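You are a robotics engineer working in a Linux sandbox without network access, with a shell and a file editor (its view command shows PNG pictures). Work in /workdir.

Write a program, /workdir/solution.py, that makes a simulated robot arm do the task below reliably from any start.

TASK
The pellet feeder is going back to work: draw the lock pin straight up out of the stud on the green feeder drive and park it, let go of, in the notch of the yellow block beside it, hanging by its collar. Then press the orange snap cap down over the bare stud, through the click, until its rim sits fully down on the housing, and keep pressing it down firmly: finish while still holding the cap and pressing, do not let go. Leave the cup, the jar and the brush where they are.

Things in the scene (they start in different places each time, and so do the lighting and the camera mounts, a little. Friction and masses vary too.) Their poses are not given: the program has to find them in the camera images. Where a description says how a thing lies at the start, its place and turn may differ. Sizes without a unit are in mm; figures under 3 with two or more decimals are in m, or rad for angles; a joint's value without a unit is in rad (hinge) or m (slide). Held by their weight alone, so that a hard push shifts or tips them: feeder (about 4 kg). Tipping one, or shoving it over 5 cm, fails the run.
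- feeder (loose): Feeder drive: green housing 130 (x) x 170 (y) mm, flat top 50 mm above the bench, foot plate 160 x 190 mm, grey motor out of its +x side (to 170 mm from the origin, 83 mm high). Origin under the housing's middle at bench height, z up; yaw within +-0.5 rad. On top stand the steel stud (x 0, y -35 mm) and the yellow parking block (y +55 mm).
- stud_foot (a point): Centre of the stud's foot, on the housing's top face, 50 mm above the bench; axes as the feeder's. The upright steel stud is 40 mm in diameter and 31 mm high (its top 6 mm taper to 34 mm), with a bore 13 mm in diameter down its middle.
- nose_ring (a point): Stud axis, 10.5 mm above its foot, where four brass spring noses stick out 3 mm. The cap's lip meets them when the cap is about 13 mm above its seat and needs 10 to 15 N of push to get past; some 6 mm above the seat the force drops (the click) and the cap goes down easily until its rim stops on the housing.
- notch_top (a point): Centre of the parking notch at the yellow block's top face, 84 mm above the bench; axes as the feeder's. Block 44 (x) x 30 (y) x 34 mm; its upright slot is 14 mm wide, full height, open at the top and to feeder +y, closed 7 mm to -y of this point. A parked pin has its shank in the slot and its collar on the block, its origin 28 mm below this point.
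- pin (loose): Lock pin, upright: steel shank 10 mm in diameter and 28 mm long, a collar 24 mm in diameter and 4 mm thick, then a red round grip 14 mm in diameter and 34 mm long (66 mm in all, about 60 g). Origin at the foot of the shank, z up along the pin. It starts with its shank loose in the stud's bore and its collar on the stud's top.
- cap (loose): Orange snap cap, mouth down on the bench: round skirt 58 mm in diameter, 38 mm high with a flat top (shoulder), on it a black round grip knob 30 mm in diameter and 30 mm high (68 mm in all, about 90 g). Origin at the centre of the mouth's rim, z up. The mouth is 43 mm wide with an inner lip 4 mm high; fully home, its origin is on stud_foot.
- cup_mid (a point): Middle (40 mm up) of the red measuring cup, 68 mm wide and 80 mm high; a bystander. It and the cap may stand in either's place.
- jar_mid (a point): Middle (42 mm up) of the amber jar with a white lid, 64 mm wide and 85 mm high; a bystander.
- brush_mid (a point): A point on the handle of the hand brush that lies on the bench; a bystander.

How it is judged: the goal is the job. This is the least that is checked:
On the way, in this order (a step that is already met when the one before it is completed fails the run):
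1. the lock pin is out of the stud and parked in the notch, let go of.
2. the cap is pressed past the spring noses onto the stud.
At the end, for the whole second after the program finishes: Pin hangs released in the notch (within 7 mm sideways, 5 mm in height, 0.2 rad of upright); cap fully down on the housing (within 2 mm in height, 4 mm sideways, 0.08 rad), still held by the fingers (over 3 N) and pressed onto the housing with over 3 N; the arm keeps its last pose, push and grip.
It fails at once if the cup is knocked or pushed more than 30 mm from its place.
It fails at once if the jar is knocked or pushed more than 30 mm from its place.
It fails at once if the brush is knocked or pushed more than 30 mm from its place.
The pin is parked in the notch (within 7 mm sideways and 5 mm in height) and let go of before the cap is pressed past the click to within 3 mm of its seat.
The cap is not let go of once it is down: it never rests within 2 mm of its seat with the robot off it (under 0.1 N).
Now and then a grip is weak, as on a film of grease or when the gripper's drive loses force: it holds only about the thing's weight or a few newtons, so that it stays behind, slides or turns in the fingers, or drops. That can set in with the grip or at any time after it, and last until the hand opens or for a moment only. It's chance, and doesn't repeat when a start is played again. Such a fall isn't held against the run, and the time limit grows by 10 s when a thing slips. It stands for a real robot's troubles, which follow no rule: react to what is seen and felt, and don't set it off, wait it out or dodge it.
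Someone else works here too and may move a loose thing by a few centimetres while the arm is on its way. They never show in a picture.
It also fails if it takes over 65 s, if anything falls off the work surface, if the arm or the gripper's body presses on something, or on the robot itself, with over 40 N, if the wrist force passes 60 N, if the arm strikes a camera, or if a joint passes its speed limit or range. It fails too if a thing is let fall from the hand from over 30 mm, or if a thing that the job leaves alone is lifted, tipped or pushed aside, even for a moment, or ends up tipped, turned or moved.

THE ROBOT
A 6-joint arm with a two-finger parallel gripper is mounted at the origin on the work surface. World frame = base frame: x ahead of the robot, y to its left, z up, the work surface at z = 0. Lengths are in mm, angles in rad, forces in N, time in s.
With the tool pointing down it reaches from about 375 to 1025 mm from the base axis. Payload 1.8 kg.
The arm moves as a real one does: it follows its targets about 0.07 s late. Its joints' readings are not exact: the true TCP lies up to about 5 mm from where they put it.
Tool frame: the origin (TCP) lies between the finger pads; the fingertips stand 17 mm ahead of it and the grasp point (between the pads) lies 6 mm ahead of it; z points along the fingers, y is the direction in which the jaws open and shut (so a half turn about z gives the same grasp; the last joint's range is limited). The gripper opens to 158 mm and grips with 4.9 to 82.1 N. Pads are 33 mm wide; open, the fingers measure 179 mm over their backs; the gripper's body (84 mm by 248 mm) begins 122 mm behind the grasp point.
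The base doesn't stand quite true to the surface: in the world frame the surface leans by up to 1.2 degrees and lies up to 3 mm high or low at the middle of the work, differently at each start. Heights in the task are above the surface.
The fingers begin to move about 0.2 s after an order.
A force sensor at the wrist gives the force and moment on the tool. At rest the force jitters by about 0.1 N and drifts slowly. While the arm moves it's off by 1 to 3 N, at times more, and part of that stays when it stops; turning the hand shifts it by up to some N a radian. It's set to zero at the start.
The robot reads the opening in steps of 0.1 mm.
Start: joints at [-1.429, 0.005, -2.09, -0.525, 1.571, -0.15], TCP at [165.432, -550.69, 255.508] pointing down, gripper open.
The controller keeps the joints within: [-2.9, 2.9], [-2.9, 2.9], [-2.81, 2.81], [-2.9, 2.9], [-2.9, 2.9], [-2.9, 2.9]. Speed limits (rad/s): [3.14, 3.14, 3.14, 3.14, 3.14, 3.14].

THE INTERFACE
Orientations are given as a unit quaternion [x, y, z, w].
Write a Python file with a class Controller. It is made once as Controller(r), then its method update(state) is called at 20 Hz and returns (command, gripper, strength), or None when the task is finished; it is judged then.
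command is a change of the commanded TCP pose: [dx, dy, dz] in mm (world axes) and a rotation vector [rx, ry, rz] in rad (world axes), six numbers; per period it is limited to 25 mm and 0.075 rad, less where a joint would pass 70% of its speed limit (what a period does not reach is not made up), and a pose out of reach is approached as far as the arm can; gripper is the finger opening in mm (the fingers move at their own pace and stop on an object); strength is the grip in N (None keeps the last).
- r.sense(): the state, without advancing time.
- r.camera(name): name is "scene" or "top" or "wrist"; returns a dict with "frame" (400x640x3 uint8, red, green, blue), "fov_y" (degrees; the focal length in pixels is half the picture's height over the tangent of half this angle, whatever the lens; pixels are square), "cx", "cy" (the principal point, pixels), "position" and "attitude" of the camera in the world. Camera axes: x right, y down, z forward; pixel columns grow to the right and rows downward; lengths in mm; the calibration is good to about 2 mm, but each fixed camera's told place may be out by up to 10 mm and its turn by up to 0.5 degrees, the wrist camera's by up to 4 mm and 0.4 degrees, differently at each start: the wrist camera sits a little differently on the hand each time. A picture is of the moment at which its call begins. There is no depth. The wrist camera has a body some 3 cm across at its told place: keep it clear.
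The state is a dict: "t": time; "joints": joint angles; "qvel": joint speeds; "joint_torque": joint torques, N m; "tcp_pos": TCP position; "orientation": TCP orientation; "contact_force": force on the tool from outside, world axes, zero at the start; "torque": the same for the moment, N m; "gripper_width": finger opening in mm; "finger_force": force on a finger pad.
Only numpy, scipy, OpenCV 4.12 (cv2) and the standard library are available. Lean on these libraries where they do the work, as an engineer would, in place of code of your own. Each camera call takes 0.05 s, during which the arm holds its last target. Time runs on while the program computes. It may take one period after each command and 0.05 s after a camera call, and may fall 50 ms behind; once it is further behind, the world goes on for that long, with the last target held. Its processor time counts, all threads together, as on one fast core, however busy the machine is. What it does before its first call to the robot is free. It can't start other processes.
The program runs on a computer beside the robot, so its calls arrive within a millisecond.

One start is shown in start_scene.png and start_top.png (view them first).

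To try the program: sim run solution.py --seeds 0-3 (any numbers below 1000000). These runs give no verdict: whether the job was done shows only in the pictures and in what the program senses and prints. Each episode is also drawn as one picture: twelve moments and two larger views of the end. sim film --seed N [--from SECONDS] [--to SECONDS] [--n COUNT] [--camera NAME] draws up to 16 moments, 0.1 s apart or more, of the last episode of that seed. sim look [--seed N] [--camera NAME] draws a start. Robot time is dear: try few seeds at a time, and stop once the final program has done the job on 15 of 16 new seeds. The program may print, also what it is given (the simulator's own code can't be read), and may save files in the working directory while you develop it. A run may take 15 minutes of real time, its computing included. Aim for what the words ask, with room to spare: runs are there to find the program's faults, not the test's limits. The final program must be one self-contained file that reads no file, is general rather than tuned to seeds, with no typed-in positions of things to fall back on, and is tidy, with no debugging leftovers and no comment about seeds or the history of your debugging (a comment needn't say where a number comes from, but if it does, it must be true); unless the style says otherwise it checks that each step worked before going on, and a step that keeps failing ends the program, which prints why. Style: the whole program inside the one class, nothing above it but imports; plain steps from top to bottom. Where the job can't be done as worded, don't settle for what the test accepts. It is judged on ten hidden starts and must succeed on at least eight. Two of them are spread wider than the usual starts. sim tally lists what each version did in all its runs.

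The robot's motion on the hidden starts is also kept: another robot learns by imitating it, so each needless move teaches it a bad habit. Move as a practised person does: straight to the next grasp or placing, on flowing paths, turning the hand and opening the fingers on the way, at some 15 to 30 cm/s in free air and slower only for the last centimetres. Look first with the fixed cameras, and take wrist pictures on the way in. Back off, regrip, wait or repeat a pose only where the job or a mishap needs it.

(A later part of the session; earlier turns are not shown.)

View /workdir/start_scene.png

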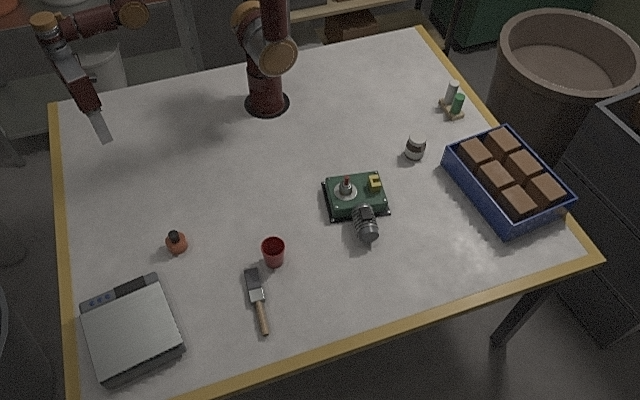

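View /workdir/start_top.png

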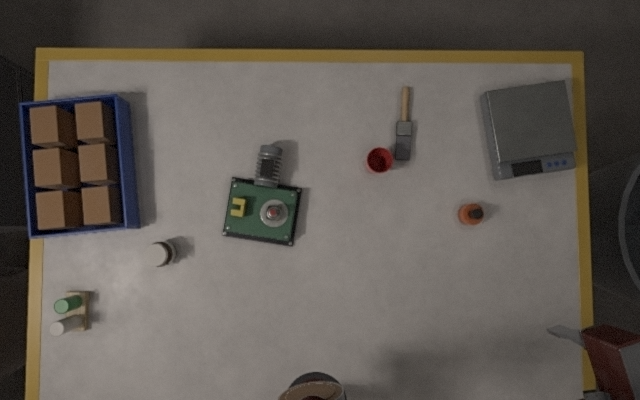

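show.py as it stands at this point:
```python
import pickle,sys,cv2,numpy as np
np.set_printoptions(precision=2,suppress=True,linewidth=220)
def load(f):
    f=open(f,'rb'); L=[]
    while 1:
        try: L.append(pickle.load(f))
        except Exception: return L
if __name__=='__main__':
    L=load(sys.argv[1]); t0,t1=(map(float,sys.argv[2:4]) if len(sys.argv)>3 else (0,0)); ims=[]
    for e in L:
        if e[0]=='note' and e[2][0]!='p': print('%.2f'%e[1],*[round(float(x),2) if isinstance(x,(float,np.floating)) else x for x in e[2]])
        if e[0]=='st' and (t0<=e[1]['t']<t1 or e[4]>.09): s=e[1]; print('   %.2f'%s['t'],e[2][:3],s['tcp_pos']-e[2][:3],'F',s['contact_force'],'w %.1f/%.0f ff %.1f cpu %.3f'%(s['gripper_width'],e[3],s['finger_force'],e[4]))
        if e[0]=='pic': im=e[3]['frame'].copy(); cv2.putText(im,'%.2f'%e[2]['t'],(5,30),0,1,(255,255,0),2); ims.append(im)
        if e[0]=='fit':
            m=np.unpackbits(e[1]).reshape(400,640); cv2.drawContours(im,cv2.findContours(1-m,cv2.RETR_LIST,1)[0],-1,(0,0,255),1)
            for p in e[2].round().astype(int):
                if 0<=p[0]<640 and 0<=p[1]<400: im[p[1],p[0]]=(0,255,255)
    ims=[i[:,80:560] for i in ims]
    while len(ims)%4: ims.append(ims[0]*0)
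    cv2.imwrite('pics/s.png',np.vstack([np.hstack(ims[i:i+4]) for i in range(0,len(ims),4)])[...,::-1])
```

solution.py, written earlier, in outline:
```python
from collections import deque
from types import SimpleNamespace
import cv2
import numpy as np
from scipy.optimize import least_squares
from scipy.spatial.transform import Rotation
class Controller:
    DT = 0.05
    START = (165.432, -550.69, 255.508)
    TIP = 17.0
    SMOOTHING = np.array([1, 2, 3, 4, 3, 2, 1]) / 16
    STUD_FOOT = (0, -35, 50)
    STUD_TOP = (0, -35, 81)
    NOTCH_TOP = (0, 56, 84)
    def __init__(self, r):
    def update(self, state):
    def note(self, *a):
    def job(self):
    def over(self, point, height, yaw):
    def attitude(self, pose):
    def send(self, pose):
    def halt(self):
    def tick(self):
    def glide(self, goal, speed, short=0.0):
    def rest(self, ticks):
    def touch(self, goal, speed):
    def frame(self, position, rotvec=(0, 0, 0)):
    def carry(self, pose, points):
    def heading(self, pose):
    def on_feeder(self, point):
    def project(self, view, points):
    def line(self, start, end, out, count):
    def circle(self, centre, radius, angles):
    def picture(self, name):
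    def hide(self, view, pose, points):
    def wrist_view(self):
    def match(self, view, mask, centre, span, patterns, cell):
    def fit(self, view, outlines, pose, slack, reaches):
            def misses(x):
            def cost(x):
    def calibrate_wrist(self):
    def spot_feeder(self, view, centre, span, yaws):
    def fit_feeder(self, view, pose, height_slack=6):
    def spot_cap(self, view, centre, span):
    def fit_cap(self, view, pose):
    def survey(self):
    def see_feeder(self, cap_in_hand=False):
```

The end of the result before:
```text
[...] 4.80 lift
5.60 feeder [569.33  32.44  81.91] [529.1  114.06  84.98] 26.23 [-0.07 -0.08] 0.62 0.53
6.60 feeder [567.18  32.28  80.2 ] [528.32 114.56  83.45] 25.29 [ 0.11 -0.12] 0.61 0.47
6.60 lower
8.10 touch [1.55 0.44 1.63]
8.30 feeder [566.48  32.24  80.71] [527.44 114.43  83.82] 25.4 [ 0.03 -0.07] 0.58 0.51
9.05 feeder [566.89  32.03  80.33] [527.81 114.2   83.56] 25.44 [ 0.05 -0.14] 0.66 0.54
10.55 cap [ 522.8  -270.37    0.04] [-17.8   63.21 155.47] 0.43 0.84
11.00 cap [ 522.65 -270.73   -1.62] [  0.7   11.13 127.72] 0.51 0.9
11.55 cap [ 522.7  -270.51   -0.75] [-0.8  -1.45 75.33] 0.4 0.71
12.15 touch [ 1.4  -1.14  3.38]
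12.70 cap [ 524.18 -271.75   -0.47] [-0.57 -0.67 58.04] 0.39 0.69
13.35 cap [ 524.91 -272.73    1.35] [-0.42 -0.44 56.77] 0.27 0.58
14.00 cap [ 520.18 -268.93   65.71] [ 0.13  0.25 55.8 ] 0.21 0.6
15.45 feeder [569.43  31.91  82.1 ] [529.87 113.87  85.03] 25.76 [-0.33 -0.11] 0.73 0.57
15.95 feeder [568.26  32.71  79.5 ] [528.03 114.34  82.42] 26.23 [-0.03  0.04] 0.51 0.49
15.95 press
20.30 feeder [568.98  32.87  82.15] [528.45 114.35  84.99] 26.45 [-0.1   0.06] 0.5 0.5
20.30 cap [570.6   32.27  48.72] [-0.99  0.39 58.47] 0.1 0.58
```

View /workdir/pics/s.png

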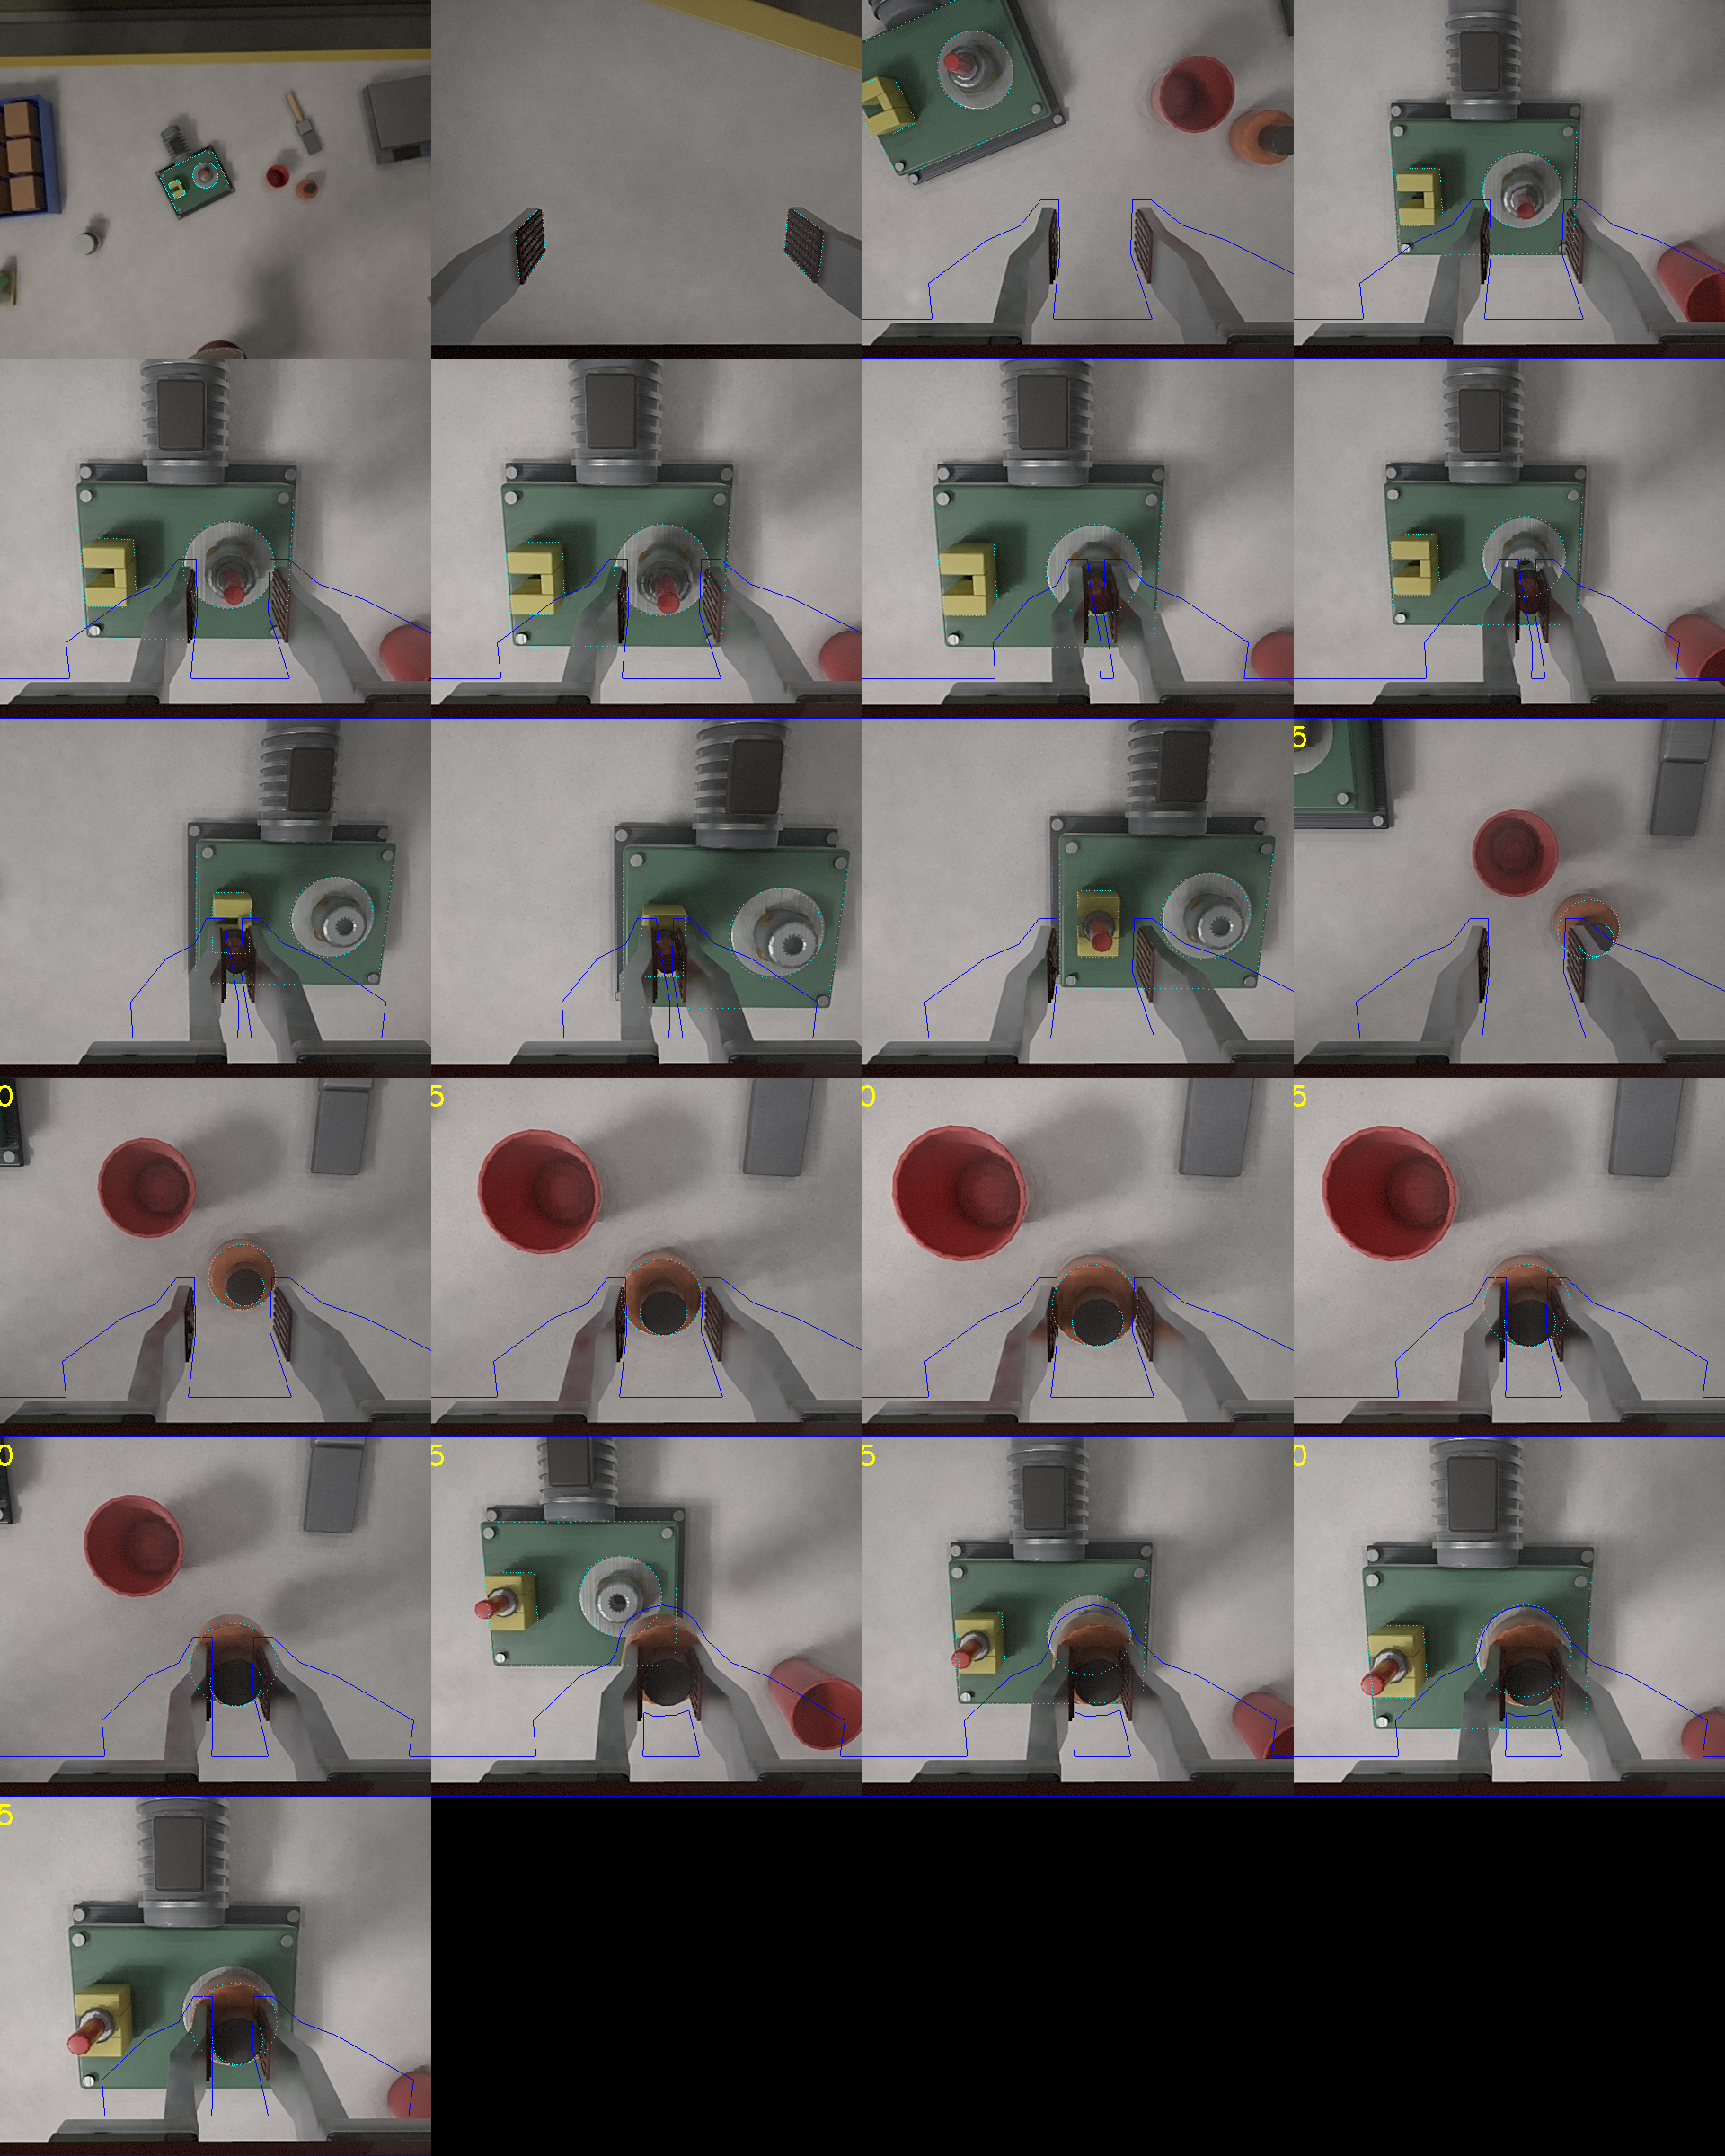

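```bash
cd /workdir; grep '^   ' o.txt | awk '($1>3.9&&$1<5.1)||($1>7.2&&$1<8.8)||($1>11.7&&$1<13.4)||($1>15.9&&$1<19.3)'; cat > off.py <<'E'
from show import *
import solution
def mk(L):
    pics=[e for e in L if e[0]=='pic']
    class Rb:
        i=0
        def sense(s): return pics[s.i][2]
        def camera(s,n): s.i+=1; return pics[s.i-1][3]
    r=Rb(); c=solution.Controller(r); c.survey(); return c,r,pics
if __name__=='__main__':
    L=load(sys.argv[1]); c,r,pics=mk(L); c.note=print; t=[]
    for i in (3,5,8,10):
        r.i=i; c.see_feeder(); v,at,e,f=c.last; im=cv2.resize(v.raw,None,fx=3,fy=3)
        for a,b,o in zip(at,e,f):
            cv2.circle(im,tuple((a*3+1).astype(int)),2,(0,255,255),-1)
            if o: cv2.circle(im,tuple((b*3+1).astype(int)),1,(255,0,0),-1)
        t.append(im[300:1050,450:1650])
    cv2.imwrite('pics/z.png',np.vstack([np.hstack(t[:2]),np.hstack(t[2:])])[...,::-1])
E
python3 off.py $(ls -t d/run*|head -1)
```

View /workdir/pics/z.png

```text
   3.95 [569.06  32.77 108.47] [ 0.87 -0.69  1.93] F [-0.96  0.94 -2.21] w 50.0/50 ff 0.0 cpu 0.000
   4.00 [568.97  32.81 108.47] [-0.49 -0.18 -0.55] F [-0.56  2.41 -1.96] w 50.0/50 ff 0.0 cpu 0.000
   4.05 [568.93  32.83 108.56] [-0.89 -0.04 -1.28] F [-0.54  2.69 -1.03] w 50.0/50 ff 0.0 cpu 0.000
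   4.10 [568.93  32.83 108.56] [-0.19 -0.41 -0.64] F [-0.21  1.78 -0.26] w 50.0/0 ff 0.0 cpu 0.016
   4.20 [568.93  32.83 108.56] [-0.2  -0.17 -0.67] F [-0.21  1.99 -0.37] w 50.0/0 ff 0.0 cpu 0.000
   4.25 [568.93  32.83 108.56] [-0.39 -0.29 -0.89] F [-0.21  1.65 -1.  ] w 50.0/0 ff 0.0 cpu 0.000
   4.30 [568.93  32.83 108.56] [ 0.06 -0.31 -0.46] F [ 0.45  2.   -0.06] w 50.0/0 ff 0.0 cpu 0.000
   4.35 [568.93  32.83 108.56] [ 0.15 -0.22 -0.37] F [0.37 1.86 0.41] w 50.0/0 ff 0.0 cpu 0.000
   4.40 [568.93  32.83 108.56] [-0.27  0.06 -0.75] F [-0.3   2.22 -0.16] w 43.5/0 ff 0.0 cpu 0.000
   4.45 [568.93  32.83 108.56] [-0.29  0.19 -0.76] F [-0.36  2.05 -0.41] w 31.5/0 ff 0.0 cpu 0.000
   4.50 [568.93  32.83 108.56] [ 0.07  0.16 -0.43] F [0.28 2.08 0.33] w 17.5/0 ff 0.0 cpu 0.000
   4.55 [568.93  32.83 108.56] [ 0.08  0.18 -0.42] F [0.02 1.93 1.48] w 13.1/0 ff 40.0 cpu 0.000
   4.60 [568.93  32.83 108.56] [ 0.09  0.19 -0.41] F [0.08 1.86 0.76] w 13.1/0 ff 40.0 cpu 0.000
   4.65 [568.93  32.83 108.56] [ 0.08  0.19 -0.4 ] F [0.06 1.71 0.61] w 13.1/0 ff 40.0 cpu 0.000
   4.70 [568.93  32.83 108.56] [ 0.08  0.18 -0.4 ] F [-0.01  1.76  0.5 ] w 13.1/0 ff 40.0 cpu 0.000
   4.75 [568.93  32.83 108.56] [ 0.08  0.18 -0.41] F [0.07 1.96 0.74] w 13.1/0 ff 40.0 cpu 0.000
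   4.80 [568.93  32.83 108.81] [ 0.07  0.19 -0.66] F [0.07 1.97 0.74] w 13.1/0 ff 40.0 cpu 0.017
   4.90 [568.93  32.82 109.56] [ 0.08  0.19 -1.41] F [-0.01  1.85  0.79] w 13.1/0 ff 40.0 cpu 0.000
   4.95 [568.94  32.81 111.06] [ 0.07  0.2  -2.9 ] F [0.09 1.68 0.58] w 13.1/0 ff 40.0 cpu 0.000
   5.00 [568.95  32.8  113.56] [-0.19  0.36 -5.34] F [ 0.05  1.76 -1.29] w 13.1/0 ff 40.0 cpu 0.000
   5.05 [568.96  32.78 116.81] [-0.77  0.41 -7.81] F [ 0.12  2.1  -2.63] w 13.1/0 ff 40.0 cpu 0.000
   7.25 [529.1  114.06 125.98] [0.02 0.35 5.7 ] F [ 0.06  1.84 -1.02] w 13.1/0 ff 40.0 cpu 0.000
   7.30 [529.1  114.06 123.48] [0.05 0.25 5.54] F [-0.04  1.04 -1.19] w 13.1/0 ff 40.0 cpu 0.000
   7.35 [529.1  114.06 121.08] [0.02 0.36 5.35] F [-0.83  1.74 -0.53] w 13.1/0 ff 40.0 cpu 0.000
   7.40 [529.1  114.06 118.89] [-0.    0.35  4.96] F [-0.16  1.5  -0.71] w 13.1/0 ff 40.0 cpu 0.000
   7.45 [529.1  114.06 117.04] [-0.03  0.27  4.3 ] F [ 0.37  1.95 -0.17] w 13.1/0 ff 40.0 cpu 0.000
   7.50 [529.1  114.06 115.67] [-0.13  0.32  3.31] F [-0.01  1.73 -0.31] w 13.1/0 ff 40.0 cpu 0.000
   7.55 [529.1  114.06 114.7 ] [-0.26  0.3   2.22] F [-0.3   1.6  -1.03] w 13.1/0 ff 40.0 cpu 0.000
   7.60 [529.1  114.06 114.01] [-0.35  0.25  1.33] F [ 0.01  1.95 -1.29] w 13.1/0 ff 40.0 cpu 0.000
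   7.65 [529.1  114.06 113.48] [-0.33  0.29  0.86] F [-0.08  1.7  -1.02] w 13.1/0 ff 40.0 cpu 0.000
   7.70 [529.1  114.06 112.98] [-0.16  0.32  0.83] F [-0.    1.8  -0.83] w 13.1/0 ff 40.0 cpu 0.000
   7.75 [529.1  114.06 112.48] [0.05 0.29 1.03] F [-0.01  1.56 -0.45] w 13.1/0 ff 40.0 cpu 0.000
   7.80 [529.1  114.06 111.98] [0.2  0.34 1.24] F [-0.08  1.93 -0.21] w 13.1/0 ff 40.0 cpu 0.000
   7.85 [529.1  114.06 111.48] [0.24 0.35 1.35] F [-0.17  2.29 -0.7 ] w 13.1/0 ff 40.0 cpu 0.000
   7.90 [529.1  114.06 110.98] [0.2  0.31 1.34] F [-0.02  1.92 -0.63] w 13.1/0 ff 40.0 cpu 0.000
   7.95 [529.1  114.06 110.48] [0.11 0.33 1.28] F [ 0.36  2.07 -0.56] w 13.1/0 ff 40.0 cpu 0.000
   8.00 [529.1  114.06 109.98] [0.53 0.36 1.71] F [-0.22  2.11  0.8 ] w 13.1/0 ff 40.0 cpu 0.000
   8.05 [529.1  114.06 109.48] [1.05 0.41 2.16] F [-0.85  2.32  2.94] w 13.1/0 ff 40.0 cpu 0.000
   8.10 [529.1  114.06 109.48] [1.55 0.44 2.13] F [-1.49  2.01  5.86] w 13.1/0 ff 40.0 cpu 0.000
   8.15 [529.1  114.06 109.48] [2.02 0.48 2.09] F [-1.4   1.7   8.03] w 13.1/0 ff 40.0 cpu 0.000
   8.20 [529.1  114.06 109.48] [2.22 0.49 2.09] F [-1.36  2.11  7.91] w 13.1/0 ff 40.0 cpu 0.000
   8.25 [529.1  114.06 109.48] [2.21 0.49 2.1 ] F [-1.15  1.92  7.26] w 13.1/0 ff 40.0 cpu 0.000
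   8.30 [529.1  114.06 109.48] [2.21 0.48 2.09] F [-1.33  1.98  7.62] w 13.1/52 ff 40.0 cpu 0.015
   8.40 [529.1  114.06 109.48] [2.21 0.49 2.09] F [-1.16  1.94  7.55] w 13.1/52 ff 40.0 cpu 0.000
   8.45 [529.1  114.06 109.48] [2.21 0.48 2.09] F [-1.13  2.    7.41] w 13.1/52 ff 40.0 cpu 0.000
   8.50 [529.1  114.06 109.48] [2.21 0.48 2.09] F [-1.1   1.97  7.55] w 13.1/52 ff 40.0 cpu 0.000
   8.55 [529.1  114.06 109.48] [2.21 0.49 2.09] F [-1.2   2.02  7.56] w 13.1/52 ff 40.0 cpu 0.000
   8.60 [529.1  114.06 109.48] [1.32 0.41 1.17] F [ 0.23  2.94 -0.08] w 19.7/52 ff 0.0 cpu 0.000
   8.65 [529.1  114.06 109.48] [-0.14  0.2  -0.15] F [-0.86  1.81 -1.13] w 31.6/52 ff 0.0 cpu 0.000
   8.70 [529.09 114.06 110.04] [-0.2   0.4  -0.78] F [-0.14  2.18 -0.61] w 44.0/52 ff 0.0 cpu 0.000
   8.75 [529.03 114.08 111.73] [ 0.21  0.31 -2.19] F [0.52 2.01 0.15] w 49.2/52 ff 0.0 cpu 0.000
   11.75 [ 522.66 -270.72   59.07] [ 2.13 -0.75  5.21] F [2.05 1.16 1.31] w 52.0/52 ff 0.0 cpu 0.000
   11.80 [ 522.66 -270.71   58.36] [ 0.61 -0.79  2.68] F [-0.13  1.96 -0.52] w 52.0/52 ff 0.0 cpu 0.000
   11.85 [ 522.66 -270.7    57.88] [-0.35  0.06  0.68] F [-0.74  2.12 -0.63] w 52.0/52 ff 0.0 cpu 0.000
   11.90 [ 522.66 -270.69   57.38] [-0.38  0.18  0.44] F [-0.74  2.76  1.  ] w 52.0/52 ff 0.6 cpu 0.000
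   11.95 [ 522.66 -270.68   56.88] [ 0.21 -0.39  1.17] F [0.47 1.49 0.42] w 52.0/52 ff 0.0 cpu 0.000
   12.00 [ 522.67 -270.67   56.38] [ 0.43 -0.59  1.56] F [0.43 1.46 0.19] w 52.0/52 ff 0.2 cpu 0.000
   12.05 [ 522.67 -270.66   55.88] [ 0.59 -0.63  1.86] F [-0.79  2.41  2.91] w 52.0/52 ff 1.8 cpu 0.000
   12.10 [ 522.67 -270.65   55.38] [ 1.09 -0.83  2.35] F [-0.21  2.87  3.66] w 52.0/52 ff 2.1 cpu 0.000
   12.15 [ 522.67 -270.65   55.38] [ 1.43 -1.    2.24] F [-1.38  3.17  6.64] w 52.0/52 ff 3.6 cpu 0.000
   12.20 [ 522.67 -270.65   55.38] [ 1.86 -1.21  2.2 ] F [-1.37  3.46  8.77] w 52.0/52 ff 4.5 cpu 0.000
   12.25 [ 522.67 -270.65   55.38] [ 2.   -1.3   2.19] F [-1.3   3.36  8.69] w 52.0/52 ff 4.5 cpu 0.000
   12.30 [ 522.67 -270.65   55.38] [ 2.   -1.29  2.2 ] F [-1.3   3.35  8.54] w 52.0/52 ff 4.3 cpu 0.000
   12.35 [ 522.67 -270.65   55.45] [ 2.   -1.29  2.14] F [-1.23  3.16  8.48] w 52.0/52 ff 4.4 cpu 0.000
   12.40 [ 522.67 -270.65   55.57] [ 2.   -1.29  2.  ] F [-1.33  3.13  8.67] w 52.0/52 ff 4.4 cpu 0.000
   12.45 [ 522.67 -270.65   55.76] [ 2.   -1.29  1.82] F [-1.27  3.15  8.56] w 52.0/52 ff 4.3 cpu 0.000
   12.50 [ 522.67 -270.65   56.01] [ 2.   -1.29  1.57] F [-1.37  3.31  8.6 ] w 52.0/52 ff 4.4 cpu 0.000
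   12.55 [ 522.67 -270.65   56.2 ] [ 2.   -1.29  1.38] F [-1.31  3.24  8.59] w 52.0/52 ff 4.4 cpu 0.000
   12.60 [ 522.67 -270.65   56.32] [ 2.   -1.29  1.26] F [-1.37  3.21  8.65] w 52.0/52 ff 4.4 cpu 0.000
   12.65 [ 522.67 -270.65   56.38] [ 2.   -1.29  1.19] F [-1.31  3.28  8.66] w 52.0/52 ff 4.4 cpu 0.000
   12.70 [ 522.67 -270.65   56.38] [ 2.   -1.29  1.2 ] F [-1.35  3.24  8.63] w 52.0/0 ff 4.4 cpu 0.012
   12.80 [ 522.67 -270.65   56.38] [ 2.   -1.29  1.19] F [-1.29  3.27  8.65] w 52.0/0 ff 4.4 cpu 0.000
   12.85 [ 522.67 -270.65   56.38] [ 2.01 -1.29  1.2 ] F [-1.28  3.33  8.67] w 52.0/0 ff 4.4 cpu 0.000
   12.90 [ 522.67 -270.65   56.38] [ 2.01 -1.29  1.2 ] F [-1.31  3.32  8.64] w 52.0/0 ff 4.4 cpu 0.000
   12.95 [ 522.67 -270.65   56.38] [ 2.01 -1.29  1.2 ] F [-1.44  3.31  8.75] w 52.0/0 ff 4.4 cpu 0.000
   13.00 [ 522.67 -270.65   56.38] [ 2.38 -1.12  1.43] F [-1.09  3.59  9.88] w 45.5/0 ff 4.9 cpu 0.000
   13.05 [ 522.67 -270.65   56.38] [ 2.57 -1.95  1.75] F [1.06 0.51 8.03] w 33.6/0 ff 5.1 cpu 0.000
   13.10 [ 522.67 -270.65   56.38] [ 2.47 -2.2   1.76] F [1.06 1.22 9.24] w 29.3/0 ff 44.9 cpu 0.000
   13.15 [ 522.67 -270.65   56.38] [ 2.5  -2.04  1.77] F [0.96 1.26 8.21] w 29.3/0 ff 44.8 cpu 0.000
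   13.20 [ 522.67 -270.65   56.38] [ 2.44 -2.04  1.76] F [0.56 1.27 8.16] w 29.3/0 ff 44.7 cpu 0.000
   13.25 [ 522.67 -270.65   56.38] [ 2.45 -2.04  1.74] F [0.78 1.62 8.37] w 29.3/0 ff 45.1 cpu 0.000
   13.30 [ 522.67 -270.65   56.38] [ 2.46 -1.99  1.76] F [0.88 1.44 8.03] w 29.3/0 ff 44.8 cpu 0.000
   13.35 [ 522.68 -270.66   56.95] [ 2.43 -2.05  1.18] F [0.61 1.58 8.73] w 29.3/0 ff 45.2 cpu 0.010
   15.95 [569.61  31.98 146.03] [ 0.35 -0.78  1.54] F [ 0.62  0.55 -1.58] w 29.3/0 ff 42.4 cpu 0.016
   16.05 [569.61  31.98 145.78] [ 0.94 -0.06  0.88] F [-0.48  2.23 -1.93] w 29.3/0 ff 42.4 cpu 0.000
   16.10 [569.61  31.98 145.35] [ 1.46 -0.63  1.73] F [-0.48  0.85 -1.39] w 29.3/0 ff 42.4 cpu 0.000
   16.15 [569.61  31.98 144.6 ] [ 2.   -0.23  2.79] F [ 0.31  2.25 -0.84] w 29.3/0 ff 42.4 cpu 0.000
   16.20 [569.61  31.98 143.63] [ 2.04 -0.18  3.57] F [-0.39  2.38 -0.97] w 29.3/0 ff 42.4 cpu 0.000
   16.25 [569.61  31.98 142.41] [ 1.98 -0.52  4.11] F [ 0.12  1.9  -1.14] w 29.3/0 ff 42.4 cpu 0.000
   16.30 [569.61  31.98 141.03] [ 1.56 -0.47  4.23] F [ 0.08  2.4  -0.91] w 29.3/0 ff 42.4 cpu 0.000
   16.35 [569.61  31.98 139.6 ] [ 1.07 -0.25  4.04] F [-0.37  2.11 -1.09] w 29.3/0 ff 42.4 cpu 0.000
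   16.40 [569.61  31.98 138.1 ] [ 0.68 -0.41  3.8 ] F [ 0.    2.1  -1.14] w 29.3/0 ff 42.4 cpu 0.001
   16.45 [569.61  31.98 136.6 ] [ 0.45 -0.38  3.58] F [ 0.05  2.07 -1.37] w 29.3/0 ff 42.4 cpu 0.000
   16.50 [569.61  31.98 135.1 ] [ 0.31 -0.22  3.43] F [-0.2   1.98 -1.42] w 29.3/0 ff 42.4 cpu 0.000
   16.55 [569.61  31.98 133.6 ] [ 0.24 -0.32  3.32] F [-0.14  1.92 -1.58] w 29.3/0 ff 42.4 cpu 0.000
   16.60 [569.61  31.98 132.1 ] [ 0.19 -0.36  3.24] F [-0.03  1.85 -1.49] w 29.3/0 ff 42.4 cpu 0.000
   16.65 [569.61  31.98 130.6 ] [ 0.15 -0.24  3.2 ] F [-0.01  1.92 -1.11] w 29.3/0 ff 42.4 cpu 0.000
   16.70 [569.61  31.98 129.1 ] [ 0.14 -0.1   3.19] F [ 0.16  2.01 -1.28] w 29.3/0 ff 42.4 cpu 0.000
   16.75 [569.61  31.98 127.66] [0.12 0.13 3.13] F [-0.32  2.3  -0.88] w 29.3/0 ff 42.4 cpu 0.000
   16.80 [569.61  31.98 127.01] [0.1  0.19 2.28] F [ 0.1   2.08 -1.27] w 29.3/0 ff 42.4 cpu 0.001
   16.85 [569.61  31.98 126.34] [0.03 0.18 1.45] F [ 0.43  1.9  -1.7 ] w 29.3/0 ff 42.4 cpu 0.000
   16.90 [569.61  31.98 125.68] [-0.3   0.2   0.87] F [ 0.26  1.83 -1.86] w 29.3/0 ff 42.4 cpu 0.000
   16.95 [569.61  31.98 125.03] [-0.33  0.23  0.93] F [-0.28  1.86 -1.12] w 29.3/0 ff 42.4 cpu 0.000
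   17.00 [569.61  31.98 124.39] [0.07 0.26 1.32] F [ 0.12  2.12 -0.85] w 29.3/0 ff 42.4 cpu 0.000
   17.05 [569.61  31.98 123.75] [0.31 0.13 1.59] F [ 0.15  1.86 -1.03] w 29.3/0 ff 42.4 cpu 0.000
   17.10 [569.61  31.98 123.1 ] [0.28 0.06 1.62] F [ 0.01  2.02 -1.2 ] w 29.3/0 ff 42.4 cpu 0.000
   17.15 [569.61  31.98 122.45] [0.15 0.11 1.54] F [ 0.34  2.41 -1.38] w 29.3/0 ff 42.4 cpu 0.000
   17.20 [569.61  31.98 121.79] [0.07 0.1  1.48] F [-0.03  2.22 -1.56] w 29.3/0 ff 42.4 cpu 0.000
   17.25 [569.61  31.98 121.13] [0.05 0.09 1.47] F [-0.03  2.02 -1.49] w 29.3/0 ff 42.4 cpu 0.000
   17.30 [569.61  31.98 120.48] [0.07 0.11 1.47] F [ 0.1   1.95 -1.32] w 29.3/0 ff 42.4 cpu 0.000
   17.35 [569.61  31.98 119.81] [0.06 0.11 1.46] F [-0.03  1.72 -1.61] w 29.3/0 ff 42.3 cpu 0.000
   17.40 [569.61  31.98 119.17] [0.23 0.29 1.57] F [ 0.32  2.01 -1.09] w 29.3/0 ff 41.9 cpu 0.000
   17.45 [569.61  31.98 118.59] [0.45 0.4  1.7 ] F [-0.46  2.65  1.27] w 29.3/0 ff 42.7 cpu 0.000
   17.50 [569.55  32.02 118.11] [0.67 0.37 1.85] F [-2.3   2.86  4.27] w 29.3/0 ff 44.7 cpu 0.000
   17.55 [569.46  32.07 117.72] [0.89 0.37 1.95] F [-4.14  3.11  7.42] w 29.3/0 ff 46.6 cpu 0.000
   17.60 [569.35  32.12 117.38] [1.08 0.31 2.  ] F [-4.94  3.05  9.12] w 29.3/0 ff 47.3 cpu 0.000
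   17.65 [569.23  32.17 117.06] [1.25 0.26 2.08] F [-5.24  2.95  9.57] w 29.3/0 ff 47.5 cpu 0.000
   17.70 [569.12  32.23 116.73] [1.37 0.21 2.2 ] F [-4.88  3.34  9.5 ] w 29.3/0 ff 47.4 cpu 0.001
   17.75 [569.01  32.28 116.4 ] [1.46 0.15 2.28] F [-4.8   3.11  9.54] w 29.3/0 ff 47.1 cpu 0.000
   17.80 [568.91  32.33 116.05] [1.53 0.09 2.37] F [-4.39  3.07  8.66] w 29.3/0 ff 46.7 cpu 0.000
   17.85 [568.8   32.38 115.75] [1.65 0.03 2.45] F [-4.93  3.12 10.43] w 29.3/0 ff 47.1 cpu 0.000
   17.90 [568.67  32.43 115.49] [ 1.84 -0.01  2.63] F [-5.73  3.33 11.81] w 29.3/0 ff 48.2 cpu 0.000
   17.95 [568.55  32.49 115.24] [ 2.01 -0.06  2.71] F [-5.81  3.27 12.24] w 29.3/0 ff 48.3 cpu 0.000
   18.00 [568.43  32.54 114.98] [ 2.13 -0.13  2.8 ] F [-5.34  3.16 11.54] w 29.3/0 ff 47.8 cpu 0.000
   18.05 [568.3   32.6  114.73] [ 2.26 -0.18  2.93] F [-5.55  3.25 12.3 ] w 29.3/0 ff 48.2 cpu 0.000
   18.10 [568.19  32.65 114.49] [ 2.35 -0.23  2.99] F [-5.25  3.14 12.28] w 29.3/0 ff 47.8 cpu 0.000
   18.15 [568.08  32.7  114.21] [ 2.45 -0.31  3.08] F [-4.66  3.11 11.1 ] w 29.3/0 ff 47.3 cpu 0.000
   18.20 [567.97  32.75 113.94] [ 2.52 -0.37  3.16] F [-4.67  2.98 11.58] w 29.3/0 ff 47.0 cpu 0.000
   18.25 [567.88  32.79 113.66] [ 2.58 -0.42  3.21] F [-3.93  2.84 10.86] w 29.3/0 ff 46.8 cpu 0.000
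   18.30 [567.8   32.84 113.34] [ 2.58 -0.48  3.22] F [-3.52  2.93  9.82] w 29.3/0 ff 46.1 cpu 0.000
   18.35 [567.74  32.88 112.97] [ 2.5  -0.52  3.18] F [-2.43  2.79  8.06] w 29.3/0 ff 45.2 cpu 0.000
   18.40 [567.74  32.88 112.53] [ 2.3  -0.53  3.08] F [-1.07  2.37  5.9 ] w 29.3/0 ff 44.0 cpu 0.000
   18.45 [567.74  32.88 112.05] [ 2.13 -0.54  2.99] F [-0.75  2.68  4.38] w 29.3/0 ff 43.1 cpu 0.000
   18.50 [567.74  32.88 111.52] [ 1.96 -0.55  2.87] F [0.42 2.43 2.57] w 29.3/0 ff 42.2 cpu 0.000
   18.55 [567.74  32.88 110.9 ] [ 1.57 -0.6   2.46] F [ 2.18  2.16 -0.1 ] w 29.3/0 ff 40.0 cpu 0.001
   18.60 [567.81  32.91 110.2 ] [ 1.08 -0.68  2.06] F [ 4.16  1.88 -3.67] w 29.3/0 ff 40.0 cpu 0.000
   18.65 [567.92  32.93 109.5 ] [ 0.78 -0.76  1.8 ] F [ 6.08  1.45 -5.89] w 29.3/0 ff 40.0 cpu 0.000
   18.70 [568.    32.94 108.8 ] [ 0.55 -0.61  1.68] F [ 4.72  1.11 -3.33] w 29.3/0 ff 40.0 cpu 0.000
   18.75 [568.    32.94 108.13] [ 0.35 -0.49  1.55] F [ 3.05  1.44 -1.79] w 29.3/0 ff 40.0 cpu 0.000
   18.80 [568.    32.94 107.48] [-0.31 -0.38  1.  ] F [ 1.25  1.65 -1.44] w 29.3/0 ff 40.5 cpu 0.000
   18.85 [568.    32.94 106.82] [-0.73 -0.05  0.63] F [ 1.69  2.34 -1.44] w 29.3/0 ff 40.0 cpu 0.000
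   18.90 [568.    32.94 106.3 ] [-0.44  0.01  0.9 ] F [-0.61  1.61  2.87] w 29.3/0 ff 40.8 cpu 0.000
   18.95 [568.    32.94 105.81] [0.09 0.04 1.37] F [-0.98  1.91  4.39] w 29.3/0 ff 41.5 cpu 0.000
   19.00 [568.    32.94 105.37] [0.69 0.1  1.8 ] F [-1.39  2.12  5.76] w 29.3/0 ff 42.2 cpu 0.000
   19.05 [568.    32.94 104.99] [1.15 0.11 2.18] F [-1.8   2.2   7.56] w 29.3/0 ff 42.9 cpu 0.000
   19.10 [567.95  32.97 104.65] [1.64 0.08 2.51] F [-1.96  2.26  8.98] w 29.3/0 ff 43.6 cpu 0.000
   19.15 [567.89  33.   104.33] [2.09 0.05 2.83] F [-2.24  1.85  9.95] w 29.3/0 ff 44.3 cpu 0.000
   19.20 [567.83  33.03 104.06] [2.47 0.02 3.1 ] F [-2.63  2.16 11.47] w 29.3/0 ff 44.8 cpu 0.000
   19.25 [567.77  33.06 103.83] [ 2.78 -0.02  3.32] F [-2.53  2.13 12.83] w 29.3/0 ff 45.4 cpu 0.000
feeder [569.5   32.39  81.67] [529.01 113.89  84.66] 26.412575896408043 [-0.11 -0.05] 0.702614 0.5031847133757962
feeder [568.51  32.74  82.23] [529.41 114.91  85.23] 25.44844707536794 [0.06 0.03] 0.60953903 0.5303030303030303
feeder [567.18  32.29  80.21] [528.3  114.57  83.38] 25.293070178729987 [ 0.09 -0.07] 0.61268175 0.46923076923076923
feeder [567.03  32.03  80.38] [527.88 114.16  83.67] 25.488017668915777 [ 0.07 -0.17] 0.65196717 0.5503355704697986
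```

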